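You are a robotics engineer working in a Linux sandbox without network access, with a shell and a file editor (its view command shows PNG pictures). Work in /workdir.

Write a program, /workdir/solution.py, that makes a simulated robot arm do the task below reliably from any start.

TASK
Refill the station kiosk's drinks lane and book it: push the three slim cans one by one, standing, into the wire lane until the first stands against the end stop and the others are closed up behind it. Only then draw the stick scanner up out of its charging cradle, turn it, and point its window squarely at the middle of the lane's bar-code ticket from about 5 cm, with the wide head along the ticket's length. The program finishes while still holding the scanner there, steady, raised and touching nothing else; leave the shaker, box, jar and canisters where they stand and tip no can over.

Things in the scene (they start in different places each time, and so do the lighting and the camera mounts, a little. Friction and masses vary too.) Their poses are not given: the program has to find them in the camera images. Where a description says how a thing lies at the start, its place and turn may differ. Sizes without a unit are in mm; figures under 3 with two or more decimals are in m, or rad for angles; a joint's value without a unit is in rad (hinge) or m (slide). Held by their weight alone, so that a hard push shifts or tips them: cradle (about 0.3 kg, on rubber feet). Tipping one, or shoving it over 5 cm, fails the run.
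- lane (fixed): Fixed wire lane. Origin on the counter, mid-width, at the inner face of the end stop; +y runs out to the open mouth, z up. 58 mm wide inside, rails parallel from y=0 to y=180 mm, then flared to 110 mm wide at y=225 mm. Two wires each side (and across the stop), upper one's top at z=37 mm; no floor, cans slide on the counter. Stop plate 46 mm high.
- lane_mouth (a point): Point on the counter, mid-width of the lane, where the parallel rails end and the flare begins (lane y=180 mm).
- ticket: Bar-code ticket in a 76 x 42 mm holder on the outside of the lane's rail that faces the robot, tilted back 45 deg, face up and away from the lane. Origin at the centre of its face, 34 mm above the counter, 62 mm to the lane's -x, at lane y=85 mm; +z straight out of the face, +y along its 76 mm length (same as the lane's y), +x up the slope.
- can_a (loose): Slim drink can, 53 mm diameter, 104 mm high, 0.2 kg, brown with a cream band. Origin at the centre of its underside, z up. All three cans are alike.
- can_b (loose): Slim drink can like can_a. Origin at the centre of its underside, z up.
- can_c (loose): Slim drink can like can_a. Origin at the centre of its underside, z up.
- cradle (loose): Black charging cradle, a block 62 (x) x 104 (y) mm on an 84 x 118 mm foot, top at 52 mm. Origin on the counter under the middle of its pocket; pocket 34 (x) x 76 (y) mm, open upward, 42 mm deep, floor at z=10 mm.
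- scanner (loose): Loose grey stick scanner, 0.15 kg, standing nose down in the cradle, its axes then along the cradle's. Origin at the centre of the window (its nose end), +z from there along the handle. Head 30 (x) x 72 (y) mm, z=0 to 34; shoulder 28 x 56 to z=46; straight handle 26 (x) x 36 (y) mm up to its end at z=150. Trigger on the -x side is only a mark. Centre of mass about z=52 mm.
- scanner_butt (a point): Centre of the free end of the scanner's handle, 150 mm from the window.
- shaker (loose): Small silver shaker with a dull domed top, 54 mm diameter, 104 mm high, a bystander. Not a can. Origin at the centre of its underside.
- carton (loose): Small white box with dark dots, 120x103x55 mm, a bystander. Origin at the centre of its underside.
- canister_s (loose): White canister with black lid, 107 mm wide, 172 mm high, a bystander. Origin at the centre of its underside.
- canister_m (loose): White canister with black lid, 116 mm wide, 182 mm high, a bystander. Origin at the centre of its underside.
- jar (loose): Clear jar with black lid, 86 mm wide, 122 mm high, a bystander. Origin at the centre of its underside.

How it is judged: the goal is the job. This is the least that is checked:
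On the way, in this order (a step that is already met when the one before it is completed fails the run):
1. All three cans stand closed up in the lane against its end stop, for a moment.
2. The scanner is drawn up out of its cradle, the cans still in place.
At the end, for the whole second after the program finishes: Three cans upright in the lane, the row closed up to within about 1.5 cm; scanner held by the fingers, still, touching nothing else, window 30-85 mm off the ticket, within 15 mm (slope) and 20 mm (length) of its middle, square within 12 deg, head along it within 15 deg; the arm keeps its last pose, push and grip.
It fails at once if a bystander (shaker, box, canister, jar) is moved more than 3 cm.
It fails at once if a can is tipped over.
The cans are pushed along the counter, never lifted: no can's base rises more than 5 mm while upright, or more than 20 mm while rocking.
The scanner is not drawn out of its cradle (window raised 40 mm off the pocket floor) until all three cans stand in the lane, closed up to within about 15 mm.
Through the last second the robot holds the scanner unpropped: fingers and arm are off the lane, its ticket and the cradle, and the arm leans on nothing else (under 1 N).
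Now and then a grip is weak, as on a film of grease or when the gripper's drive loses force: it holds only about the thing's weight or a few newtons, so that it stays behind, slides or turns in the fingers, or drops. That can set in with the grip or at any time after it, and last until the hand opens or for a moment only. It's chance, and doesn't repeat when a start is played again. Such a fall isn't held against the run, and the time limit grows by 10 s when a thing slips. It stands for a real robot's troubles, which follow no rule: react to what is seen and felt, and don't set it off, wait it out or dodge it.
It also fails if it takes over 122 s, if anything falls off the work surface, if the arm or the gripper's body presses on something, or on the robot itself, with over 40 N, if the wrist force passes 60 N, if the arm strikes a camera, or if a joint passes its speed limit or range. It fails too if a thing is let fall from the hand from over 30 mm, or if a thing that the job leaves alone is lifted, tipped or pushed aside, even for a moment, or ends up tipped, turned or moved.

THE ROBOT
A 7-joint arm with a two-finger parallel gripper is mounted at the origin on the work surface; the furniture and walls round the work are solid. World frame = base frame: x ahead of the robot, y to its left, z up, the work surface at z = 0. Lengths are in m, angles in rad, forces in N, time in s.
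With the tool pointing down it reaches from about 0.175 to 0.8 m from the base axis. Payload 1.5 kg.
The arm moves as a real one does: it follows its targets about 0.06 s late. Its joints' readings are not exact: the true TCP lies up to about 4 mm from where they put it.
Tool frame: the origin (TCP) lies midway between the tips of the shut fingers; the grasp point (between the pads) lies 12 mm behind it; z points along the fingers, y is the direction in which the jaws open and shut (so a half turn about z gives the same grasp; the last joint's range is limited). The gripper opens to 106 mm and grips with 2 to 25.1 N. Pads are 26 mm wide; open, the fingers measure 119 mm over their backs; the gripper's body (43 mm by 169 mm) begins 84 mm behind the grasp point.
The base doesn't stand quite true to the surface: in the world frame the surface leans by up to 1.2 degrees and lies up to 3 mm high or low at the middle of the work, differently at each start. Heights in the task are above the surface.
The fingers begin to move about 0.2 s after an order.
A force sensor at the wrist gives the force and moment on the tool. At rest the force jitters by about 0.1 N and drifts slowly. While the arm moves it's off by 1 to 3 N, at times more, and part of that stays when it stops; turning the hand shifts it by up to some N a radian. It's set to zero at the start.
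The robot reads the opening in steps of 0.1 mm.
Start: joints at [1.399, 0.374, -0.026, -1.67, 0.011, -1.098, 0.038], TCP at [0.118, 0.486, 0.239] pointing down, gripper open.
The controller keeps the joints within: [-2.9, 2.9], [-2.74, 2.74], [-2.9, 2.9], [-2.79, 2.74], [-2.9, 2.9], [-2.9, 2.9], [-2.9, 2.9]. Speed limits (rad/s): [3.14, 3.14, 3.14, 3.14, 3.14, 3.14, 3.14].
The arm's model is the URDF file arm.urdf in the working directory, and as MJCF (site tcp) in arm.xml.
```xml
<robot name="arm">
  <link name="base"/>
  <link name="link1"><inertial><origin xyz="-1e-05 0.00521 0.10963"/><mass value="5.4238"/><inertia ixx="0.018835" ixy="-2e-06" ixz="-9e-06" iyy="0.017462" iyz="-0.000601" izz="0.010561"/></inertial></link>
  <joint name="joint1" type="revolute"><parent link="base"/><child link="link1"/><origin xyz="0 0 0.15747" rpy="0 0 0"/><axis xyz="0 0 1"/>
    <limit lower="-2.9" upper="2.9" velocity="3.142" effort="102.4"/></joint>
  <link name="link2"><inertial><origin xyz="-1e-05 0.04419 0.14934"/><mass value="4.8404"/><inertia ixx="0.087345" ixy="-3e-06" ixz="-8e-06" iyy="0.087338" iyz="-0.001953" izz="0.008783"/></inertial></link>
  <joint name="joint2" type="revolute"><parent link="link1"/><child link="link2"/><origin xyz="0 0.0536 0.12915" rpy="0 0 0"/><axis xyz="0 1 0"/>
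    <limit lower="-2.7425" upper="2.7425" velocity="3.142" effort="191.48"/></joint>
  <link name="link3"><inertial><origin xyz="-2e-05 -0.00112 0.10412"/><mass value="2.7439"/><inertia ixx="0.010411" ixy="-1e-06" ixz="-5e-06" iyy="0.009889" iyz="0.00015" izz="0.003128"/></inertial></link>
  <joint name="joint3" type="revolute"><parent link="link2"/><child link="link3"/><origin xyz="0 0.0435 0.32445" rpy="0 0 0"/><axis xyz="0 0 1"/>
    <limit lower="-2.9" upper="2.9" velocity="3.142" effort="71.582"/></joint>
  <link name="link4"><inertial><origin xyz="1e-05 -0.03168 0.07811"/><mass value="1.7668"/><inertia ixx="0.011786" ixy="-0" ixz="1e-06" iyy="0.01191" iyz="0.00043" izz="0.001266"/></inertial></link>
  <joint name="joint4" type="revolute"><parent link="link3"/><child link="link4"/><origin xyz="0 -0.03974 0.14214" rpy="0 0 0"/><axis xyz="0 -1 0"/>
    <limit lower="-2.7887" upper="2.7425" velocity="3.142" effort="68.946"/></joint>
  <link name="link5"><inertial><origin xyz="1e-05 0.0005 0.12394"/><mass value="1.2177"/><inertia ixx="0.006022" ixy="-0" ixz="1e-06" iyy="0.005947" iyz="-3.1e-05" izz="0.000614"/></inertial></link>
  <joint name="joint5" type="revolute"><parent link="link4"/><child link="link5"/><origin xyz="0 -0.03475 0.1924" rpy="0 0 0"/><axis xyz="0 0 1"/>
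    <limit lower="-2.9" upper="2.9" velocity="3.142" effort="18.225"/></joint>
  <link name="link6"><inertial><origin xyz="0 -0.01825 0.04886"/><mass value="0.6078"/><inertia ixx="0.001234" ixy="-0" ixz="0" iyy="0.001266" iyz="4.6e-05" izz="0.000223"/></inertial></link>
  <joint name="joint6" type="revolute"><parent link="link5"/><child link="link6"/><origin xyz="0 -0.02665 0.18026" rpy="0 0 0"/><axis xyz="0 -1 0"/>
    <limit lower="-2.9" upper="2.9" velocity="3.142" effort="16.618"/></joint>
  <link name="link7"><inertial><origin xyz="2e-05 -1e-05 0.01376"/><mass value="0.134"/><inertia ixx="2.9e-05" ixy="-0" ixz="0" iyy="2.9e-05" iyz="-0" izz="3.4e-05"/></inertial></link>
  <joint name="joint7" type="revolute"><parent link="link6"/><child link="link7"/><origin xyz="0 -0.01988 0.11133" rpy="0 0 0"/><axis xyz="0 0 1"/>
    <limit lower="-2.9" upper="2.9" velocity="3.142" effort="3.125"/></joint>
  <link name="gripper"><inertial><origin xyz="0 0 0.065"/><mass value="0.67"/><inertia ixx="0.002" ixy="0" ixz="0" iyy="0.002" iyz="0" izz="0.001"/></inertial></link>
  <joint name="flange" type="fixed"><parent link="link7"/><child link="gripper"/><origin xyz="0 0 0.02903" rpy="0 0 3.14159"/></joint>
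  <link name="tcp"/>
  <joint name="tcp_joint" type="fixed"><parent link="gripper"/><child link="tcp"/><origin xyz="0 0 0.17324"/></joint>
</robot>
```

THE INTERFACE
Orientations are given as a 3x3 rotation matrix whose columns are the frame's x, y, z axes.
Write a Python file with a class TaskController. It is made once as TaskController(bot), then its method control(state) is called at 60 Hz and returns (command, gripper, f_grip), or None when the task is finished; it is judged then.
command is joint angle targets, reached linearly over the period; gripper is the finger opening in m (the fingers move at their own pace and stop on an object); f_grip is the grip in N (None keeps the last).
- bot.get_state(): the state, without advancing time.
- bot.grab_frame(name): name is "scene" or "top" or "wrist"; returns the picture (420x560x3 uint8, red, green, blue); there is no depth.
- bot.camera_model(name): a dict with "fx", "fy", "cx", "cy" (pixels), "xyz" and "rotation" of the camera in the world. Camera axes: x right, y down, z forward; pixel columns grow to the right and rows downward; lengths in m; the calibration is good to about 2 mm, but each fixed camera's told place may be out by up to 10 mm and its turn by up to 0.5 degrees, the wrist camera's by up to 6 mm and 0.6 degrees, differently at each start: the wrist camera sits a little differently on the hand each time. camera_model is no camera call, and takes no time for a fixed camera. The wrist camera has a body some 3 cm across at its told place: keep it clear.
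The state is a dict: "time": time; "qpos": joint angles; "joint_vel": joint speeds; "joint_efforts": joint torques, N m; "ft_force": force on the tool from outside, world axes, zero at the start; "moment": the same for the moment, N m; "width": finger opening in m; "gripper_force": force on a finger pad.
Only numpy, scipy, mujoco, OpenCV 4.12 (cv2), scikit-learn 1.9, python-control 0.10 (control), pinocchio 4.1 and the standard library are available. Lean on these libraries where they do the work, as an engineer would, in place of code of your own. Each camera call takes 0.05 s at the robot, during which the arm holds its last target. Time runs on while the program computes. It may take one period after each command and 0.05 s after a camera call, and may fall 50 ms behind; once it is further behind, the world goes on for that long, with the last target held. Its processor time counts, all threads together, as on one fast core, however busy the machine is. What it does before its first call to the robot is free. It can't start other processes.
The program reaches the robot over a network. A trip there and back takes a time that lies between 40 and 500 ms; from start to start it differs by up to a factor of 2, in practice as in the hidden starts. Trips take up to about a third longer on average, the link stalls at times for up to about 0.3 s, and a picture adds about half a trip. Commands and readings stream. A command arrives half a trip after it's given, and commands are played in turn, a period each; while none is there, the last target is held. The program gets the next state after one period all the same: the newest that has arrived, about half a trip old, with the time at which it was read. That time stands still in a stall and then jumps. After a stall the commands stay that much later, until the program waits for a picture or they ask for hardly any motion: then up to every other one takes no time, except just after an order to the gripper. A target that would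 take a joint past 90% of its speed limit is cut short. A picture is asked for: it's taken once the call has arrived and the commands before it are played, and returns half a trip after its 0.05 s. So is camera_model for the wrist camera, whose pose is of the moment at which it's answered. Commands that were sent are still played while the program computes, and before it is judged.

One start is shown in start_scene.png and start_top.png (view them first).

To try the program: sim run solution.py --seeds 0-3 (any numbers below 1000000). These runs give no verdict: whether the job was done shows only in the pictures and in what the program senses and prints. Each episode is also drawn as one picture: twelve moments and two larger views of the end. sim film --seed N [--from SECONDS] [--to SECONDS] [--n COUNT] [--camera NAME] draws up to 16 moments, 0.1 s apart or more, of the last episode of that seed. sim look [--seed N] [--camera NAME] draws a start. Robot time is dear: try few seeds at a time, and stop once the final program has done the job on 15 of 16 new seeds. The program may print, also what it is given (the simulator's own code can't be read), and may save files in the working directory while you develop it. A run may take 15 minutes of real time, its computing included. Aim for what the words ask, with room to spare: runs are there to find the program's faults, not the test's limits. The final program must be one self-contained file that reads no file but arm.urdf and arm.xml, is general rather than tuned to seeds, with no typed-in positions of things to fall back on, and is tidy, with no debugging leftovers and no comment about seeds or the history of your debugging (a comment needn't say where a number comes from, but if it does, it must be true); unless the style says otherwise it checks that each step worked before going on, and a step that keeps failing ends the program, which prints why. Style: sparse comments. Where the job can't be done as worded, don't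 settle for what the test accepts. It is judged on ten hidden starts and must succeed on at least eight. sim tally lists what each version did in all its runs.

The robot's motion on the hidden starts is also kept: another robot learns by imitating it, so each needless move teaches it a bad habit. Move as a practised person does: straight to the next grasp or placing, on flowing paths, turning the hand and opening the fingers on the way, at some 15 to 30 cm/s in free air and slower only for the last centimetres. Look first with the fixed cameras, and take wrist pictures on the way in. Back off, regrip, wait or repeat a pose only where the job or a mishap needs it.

```bash
cd /workdir; ls -la; cat arm.xml; sim --help; sim run --help; sim look --help; sim film --help; nproc
```

View /workdir/start_scene.png

View /workdir/start_top.png

```text
total 752
drwxr-xr-x  3 agent agent   4096 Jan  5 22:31 .
drwxr-xr-x 23 root  root    4096 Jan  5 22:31 ..
-rw-r--r--  1 agent agent   3473 Jan  1  1970 arm.urdf
-rw-r--r--  1 agent agent   2411 Jan  1  1970 arm.xml
drwxr-xr-x  2 agent agent   4096 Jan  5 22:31 pics
-rw-r--r--  1 agent agent 342048 Jan  1  1970 start_scene.png
-rw-r--r--  1 agent agent 403705 Jan  1  1970 start_top.png
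<mujoco model="arm">
  <compiler angle="radian" eulerseq="XYZ"/>
  <worldbody>
    <body name="link1" pos="0 0 0.15747" euler="0 0 0">
      <joint name="joint1" axis="0 0 1" range="-2.9 2.9" armature="1.29"/>
      <inertial pos="-1e-05 0.00521 0.10963" mass="5.4238" fullinertia="0.018835 0.017462 0.010561 -2e-06 -9e-06 -0.000601"/>
      <body name="link2" pos="0 0.0536 0.12915" euler="0 0 0">
        <joint name="joint2" axis="0 1 0" range="-2.7425 2.7425" armature="3.12"/>
        <inertial pos="-1e-05 0.04419 0.14934" mass="4.8404" fullinertia="0.087345 0.087338 0.008783 -3e-06 -8e-06 -0.001953"/>
        <body name="link3" pos="0 0.0435 0.32445" euler="0 0 0">
          <joint name="joint3" axis="0 0 1" range="-2.9 2.9" armature="0.628"/>
          <inertial pos="-2e-05 -0.00112 0.10412" mass="2.7439" fullinertia="0.010411 0.009889 0.003128 -1e-06 -5e-06 0.00015"/>
          <body name="link4" pos="0 -0.03974 0.14214" euler="0 0 0">
            <joint name="joint4" axis="0 -1 0" range="-2.7887 2.7425" armature="0.602"/>
            <inertial pos="1e-05 -0.03168 0.07811" mass="1.7668" fullinertia="0.011786 0.01191 0.001266 -0 1e-06 0.00043"/>
            <body name="link5" pos="0 -0.03475 0.1924" euler="0 0 0">
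              <joint name="joint5" axis="0 0 1" range="-2.9 2.9" armature="0.112"/>
              <inertial pos="1e-05 0.0005 0.12394" mass="1.2177" fullinertia="0.006022 0.005947 0.000614 -0 1e-06 -3.1e-05"/>
              <body name="link6" pos="0 -0.02665 0.18026" euler="0 0 0">
                <joint name="joint6" axis="0 -1 0" range="-2.9 2.9" armature="0.106"/>
                <inertial pos="0 -0.01825 0.04886" mass="0.6078" fullinertia="0.001234 0.001266 0.000223 -0 0 4.6e-05"/>
                <body name="link7" pos="0 -0.01988 0.11133" euler="0 0 0">
                  <joint name="joint7" axis="0 0 1" range="-2.9 2.9" armature="0.00628"/>
                  <inertial pos="2e-05 -1e-05 0.01376" mass="0.134" fullinertia="2.9e-05 2.9e-05 3.4e-05 -0 0 -0"/>
                  <body name="gripper" pos="0 0 0.02903" euler="0 0 3.14159">
                    <inertial pos="0 0 0.065" mass="0.67" diaginertia="0.002 0.002 0.001"/>
                    <site name="tcp" pos="0 0 0.17324"/>
                  </body>
                </body>
              </body>
            </body>
          </body>
        </body>
      </body>
    </body>
  </worldbody>
</mujoco>usage: sim [-h] {run,look,film,tally} ...

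positional arguments:
  {run,look,film,tally}

options:
  -h, --help            show this help message and exit
usage: sim run [-h] [--seeds SEEDS] [--film] program

positional arguments:
  program

options:
  -h, --help     show this help message and exit
  --seeds SEEDS
  --film
usage: sim look [-h] [--seed SEED] [--camera CAMERA]

options:
  -h, --help       show this help message and exit
  --seed SEED
  --camera CAMERA
usage: sim film [-h] [--seed SEED] [--from START] [--to STOP] [--n N]
                [--camera CAMERA]

options:
  -h, --help       show this help message and exit
  --seed SEED
  --from START
  --to STOP
  --n N
  --camera CAMERA
4
```

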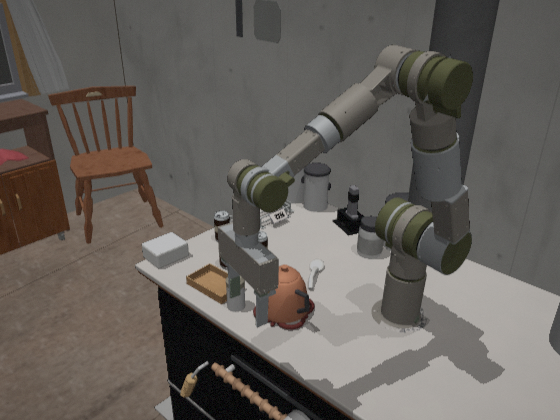

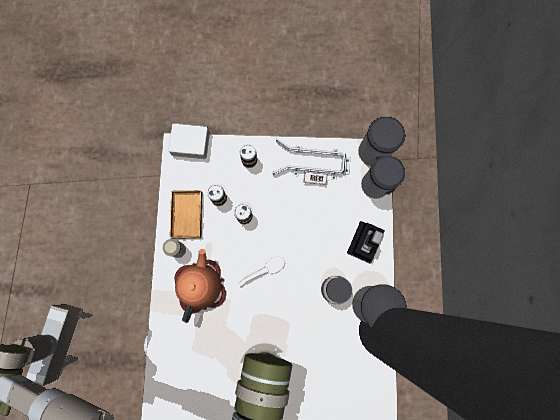

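```bash
cd /workdir; for s in 0 1 2 3 4 5 6 7; do sim look --seed $s --camera top; done; sim look --seed 1 --camera wrist; sim look --seed 1; ls -la pics; python -c "import cv2;print(cv2.__version__)"; sim tally
```

```text
picture: /workdir/pics/look_1.png
picture: /workdir/pics/look_2.png
picture: /workdir/pics/look_3.png
picture: /workdir/pics/look_4.png
picture: /workdir/pics/look_5.png
picture: /workdir/pics/look_6.png
picture: /workdir/pics/look_7.png
picture: /workdir/pics/look_8.png
picture: /workdir/pics/look_9.png
picture: /workdir/pics/look_10.png
total 3768
drwxr-xr-x 2 agent agent   4096 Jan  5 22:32 .
drwxr-xr-x 3 agent agent   4096 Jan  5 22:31 ..
-rw-r--r-- 1 agent agent 406524 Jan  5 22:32 look_1.png
-rw-r--r-- 1 agent agent 335640 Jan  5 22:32 look_10.png
-rw-r--r-- 1 agent agent 408259 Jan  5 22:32 look_2.png
-rw-r--r-- 1 agent agent 410753 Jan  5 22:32 look_3.png
-rw-r--r-- 1 agent agent 407886 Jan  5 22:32 look_4.png
-rw-r--r-- 1 agent agent 401206 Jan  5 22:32 look_5.png
-rw-r--r-- 1 agent agent 406602 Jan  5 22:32 look_6.png
-rw-r--r-- 1 agent agent 407572 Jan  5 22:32 look_7.png
-rw-r--r-- 1 agent agent 412133 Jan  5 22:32 look_8.png
-rw-r--r-- 1 agent agent 235899 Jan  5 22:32 look_9.png
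4.12.0
no runs yet
```

```bash
cd /workdir; mkdir -p dev; python -c "
import cv2,numpy as np
im=[cv2.resize(cv2.imread(f'pics/look_{i}.png')[90:350,120:440],None,fx=2.5,fy=2.5,interpolation=cv2.INTER_CUBIC) for i in range(1,9)]
cv2.imwrite('dev/a.png',np.vstack([np.hstack(im[0:2]),np.hstack(im[2:4])]))
cv2.imwrite('dev/b.png',np.vstack([np.hstack(im[4:6]),np.hstack(im[6:8])]))
"
```

View /workdir/dev/a.png

View /workdir/dev/b.png

View /workdir/pics/look_9.png

View /workdir/pics/look_10.png

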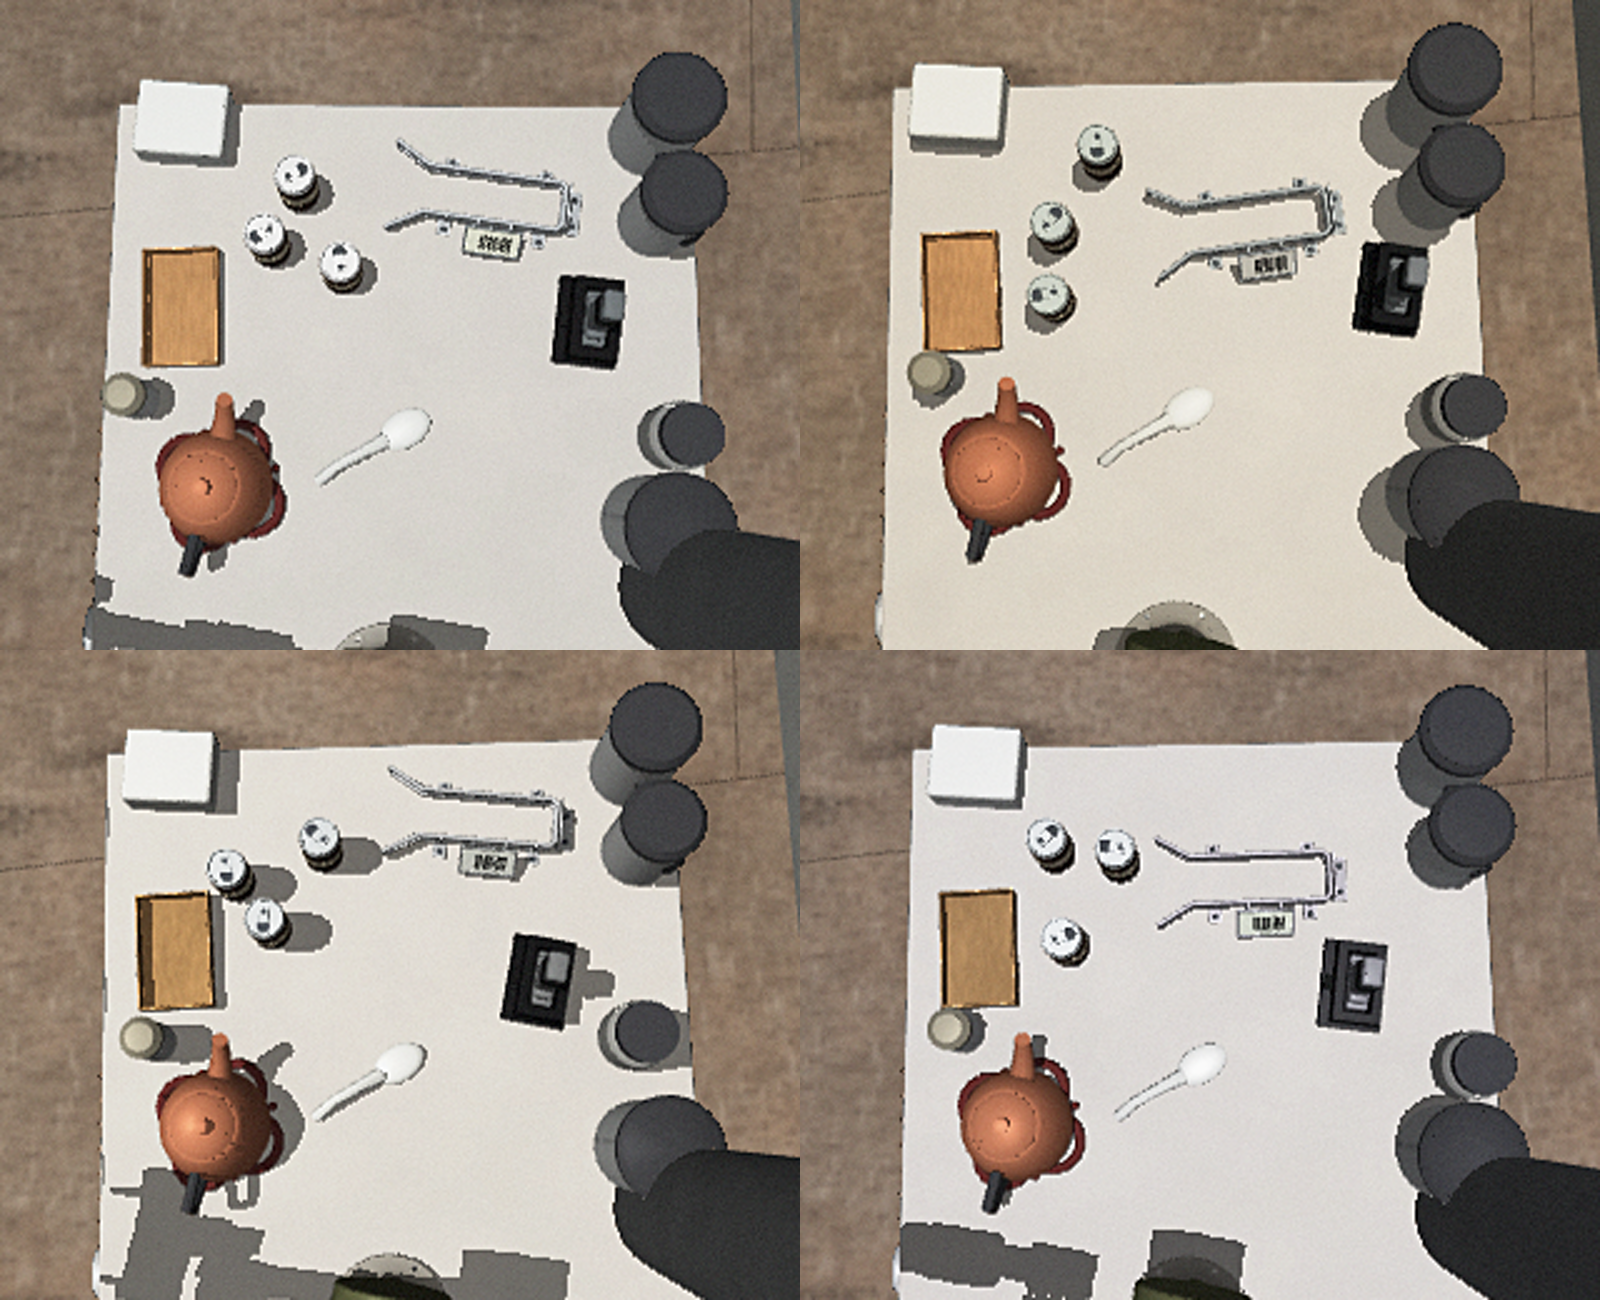

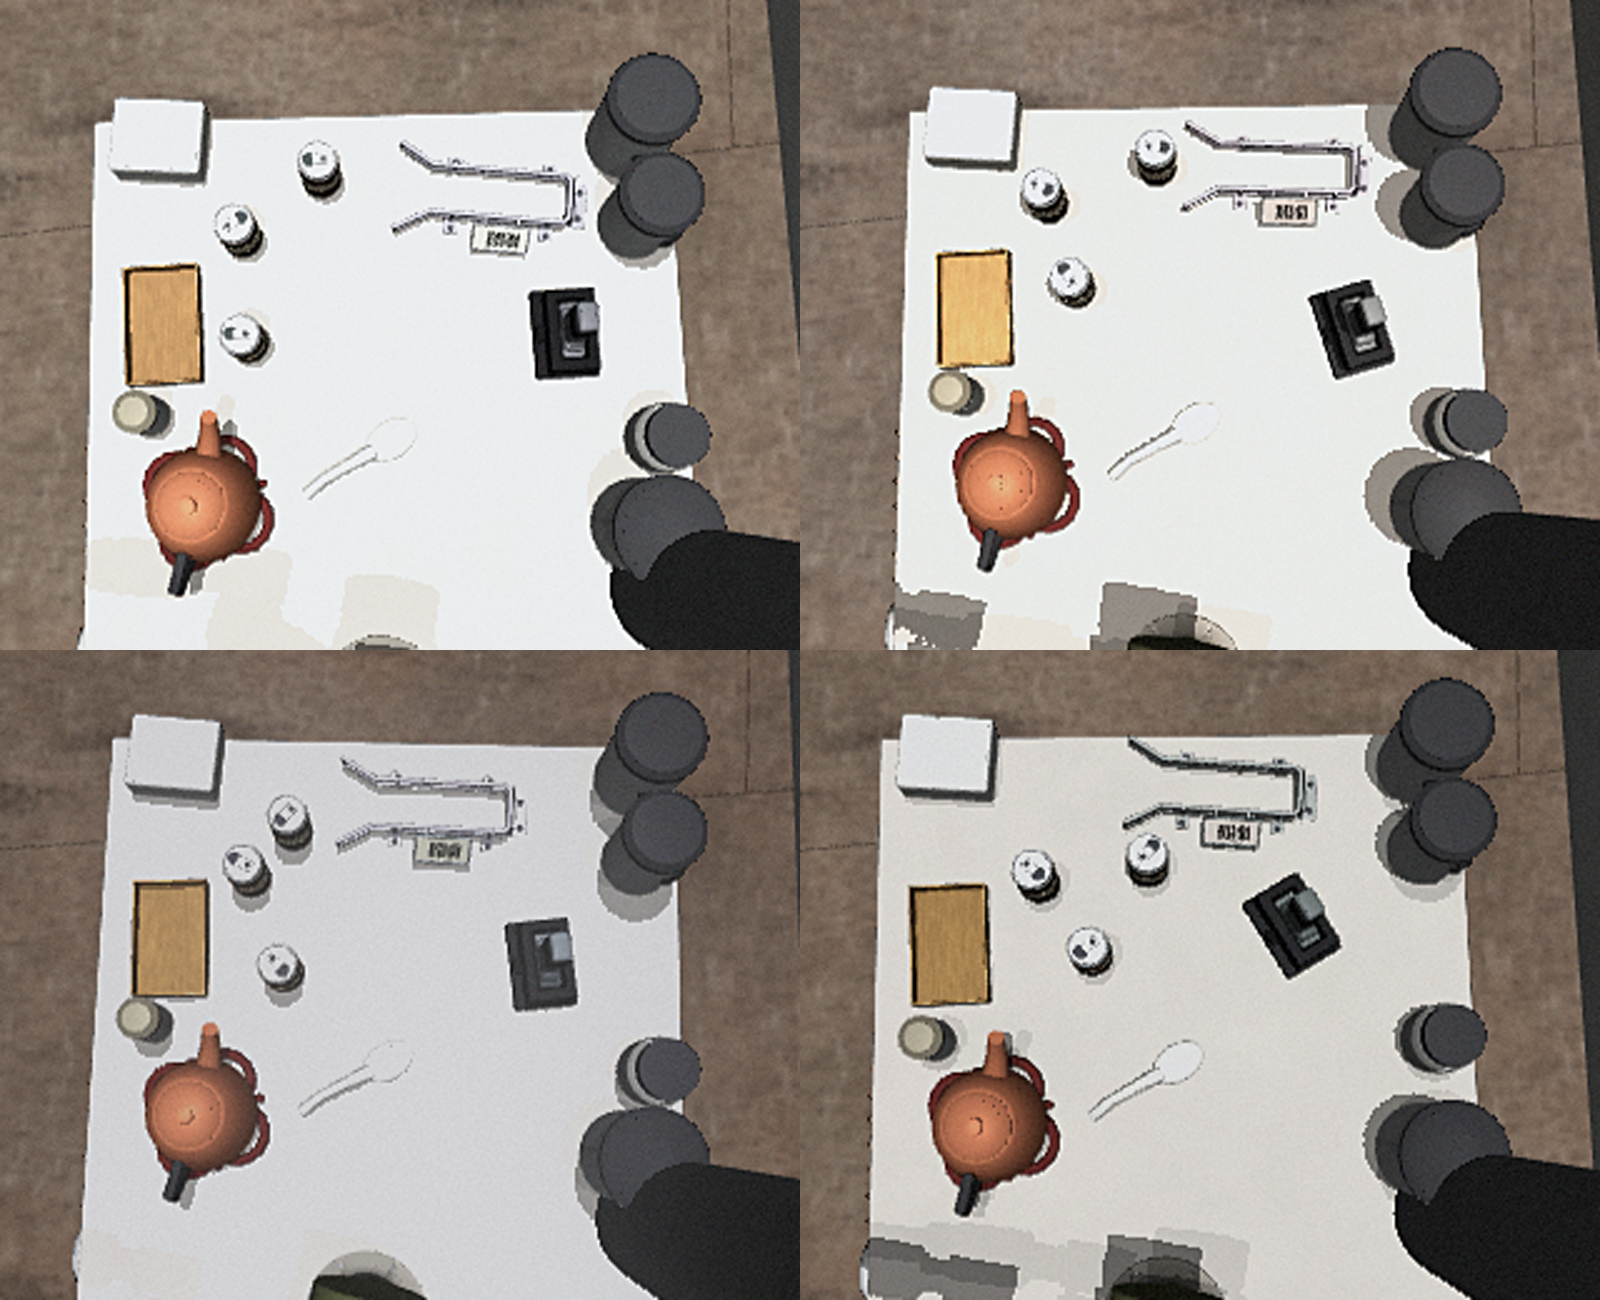

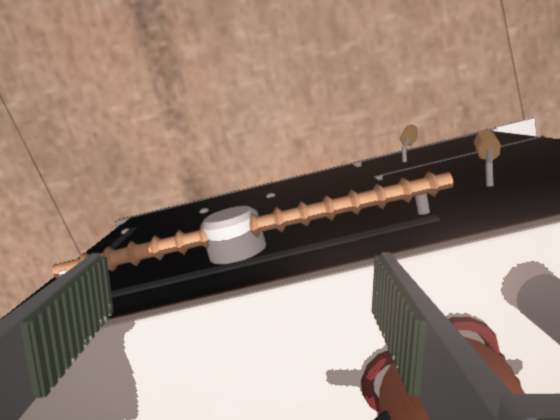

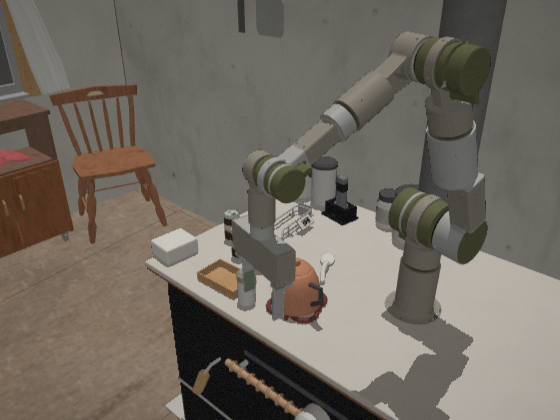

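```bash
cd /workdir; mkdir -p dev/d; cat > dev/probe0.py <<'E'
import numpy as np, pickle, os, hashlib
class TaskController:
    def __init__(s,bot):
        s.bot=bot; d={}
        st=bot.get_state(); d['st']=st; ts=[st['time']]
        for c in ('top','scene','wrist'):
            d[c]=(bot.grab_frame(c),bot.camera_model(c)); ts.append(bot.get_state()['time'])
        h=hashlib.md5(d['top'][0].tobytes()).hexdigest()[:6]
        pickle.dump(d,open(f'/workdir/dev/d/s_{h}.pkl','wb'))
        print('ID',h,np.round(ts,3),os.getcwd(),__file__ if '__file__' in globals() else None)
    def control(s,st): return None
E
time sim run dev/probe0.py --seeds 0-11; ls dev/d
```

```text
seed 0: ran (2.91 s)
  peaks (forces smoothed over 0.04 s; joint_speed as a share of its limit): {'wrist_N': 0.21, 'joint_speed': 0.0}
  printed:
    ID 3b4f6f [0.    0.308 0.758 1.483] /workdir /workdir/dev/probe0.py
seed 1: ran (2.35 s)
  peaks (forces smoothed over 0.04 s; joint_speed as a share of its limit): {'wrist_N': 0.09, 'joint_speed': 0.0}
  printed:
    ID 186f1b [0.    0.225 0.5   0.967] /workdir /workdir/dev/probe0.py
seed 2: ran (2.57 s)
  peaks (forces smoothed over 0.04 s; joint_speed as a share of its limit): {'wrist_N': 0.09, 'joint_speed': 0.0}
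  printed:
    ID b537a7 [0.    0.242 0.608 1.167] /workdir /workdir/dev/probe0.py
seed 3: ran (2.49 s)
  peaks (forces smoothed over 0.04 s; joint_speed as a share of its limit): {'wrist_N': 0.08, 'joint_speed': 0.0}
  printed:
    ID 63fa26 [0.    0.242 0.567 1.092] /workdir /workdir/dev/probe0.py
seed 4: ran (2.77 s)
  peaks (forces smoothed over 0.04 s; joint_speed as a share of its limit): {'wrist_N': 0.09, 'joint_speed': 0.0}
  printed:
    ID 0f27f3 [0.    0.292 0.683 1.342] /workdir /workdir/dev/probe0.py
seed 5: ran (2.52 s)
  peaks (forces smoothed over 0.04 s; joint_speed as a share of its limit): {'wrist_N': 0.09, 'joint_speed': 0.0}
  printed:
    ID fc6f93 [0.    0.233 0.575 1.117] /workdir /workdir/dev/probe0.py
seed 6: ran (2.43 s)
  peaks (forces smoothed over 0.04 s; joint_speed as a share of its limit): {'wrist_N': 0.09, 'joint_speed': 0.0}
  printed:
    ID 91ca5d [0.    0.233 0.542 1.042] /workdir /workdir/dev/probe0.py
seed 7: ran (2.62 s)
  peaks (forces smoothed over 0.04 s; joint_speed as a share of its limit): {'wrist_N': 0.09, 'joint_speed': 0.0}
  printed:
    ID 69fd32 [0.    0.267 0.625 1.217] /workdir /workdir/dev/probe0.py
seed 8: ran (2.39 s)
  peaks (forces smoothed over 0.04 s; joint_speed as a share of its limit): {'wrist_N': 0.23, 'joint_speed': 0.0}
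  printed:
    ID a5b900 [0.    0.233 0.533 1.008] /workdir /workdir/dev/probe0.py
seed 9: ran (3.04 s)
  peaks (forces smoothed over 0.04 s; joint_speed as a share of its limit): {'wrist_N': 0.21, 'joint_speed': 0.0}
  printed:
    ID dddb36 [0.    0.333 0.825 1.6  ] /workdir /workdir/dev/probe0.py
seed 10: ran (2.91 s)
  peaks (forces smoothed over 0.04 s; joint_speed as a share of its limit): {'wrist_N': 0.22, 'joint_speed': 0.0}
  printed:
    ID 80a671 [0.    0.308 0.75  1.467] /workdir /workdir/dev/probe0.py
seed 11: ran (2.38 s)
  peaks (forces smoothed over 0.04 s; joint_speed as a share of its limit): {'wrist_N': 0.1, 'joint_speed': 0.0}
  printed:
    ID cc1beb [0.    0.225 0.508 1.   ] /workdir /workdir/dev/probe0.py
12 run
s_0f27f3.pkl
s_186f1b.pkl
s_3b4f6f.pkl
s_63fa26.pkl
s_69fd32.pkl
s_80a671.pkl
s_91ca5d.pkl
s_a5b900.pkl
s_b537a7.pkl
s_cc1beb.pkl
s_dddb36.pkl
s_fc6f93.pkl

real	0m13.746s
user	0m0.032s
sys	0m0.004s
```

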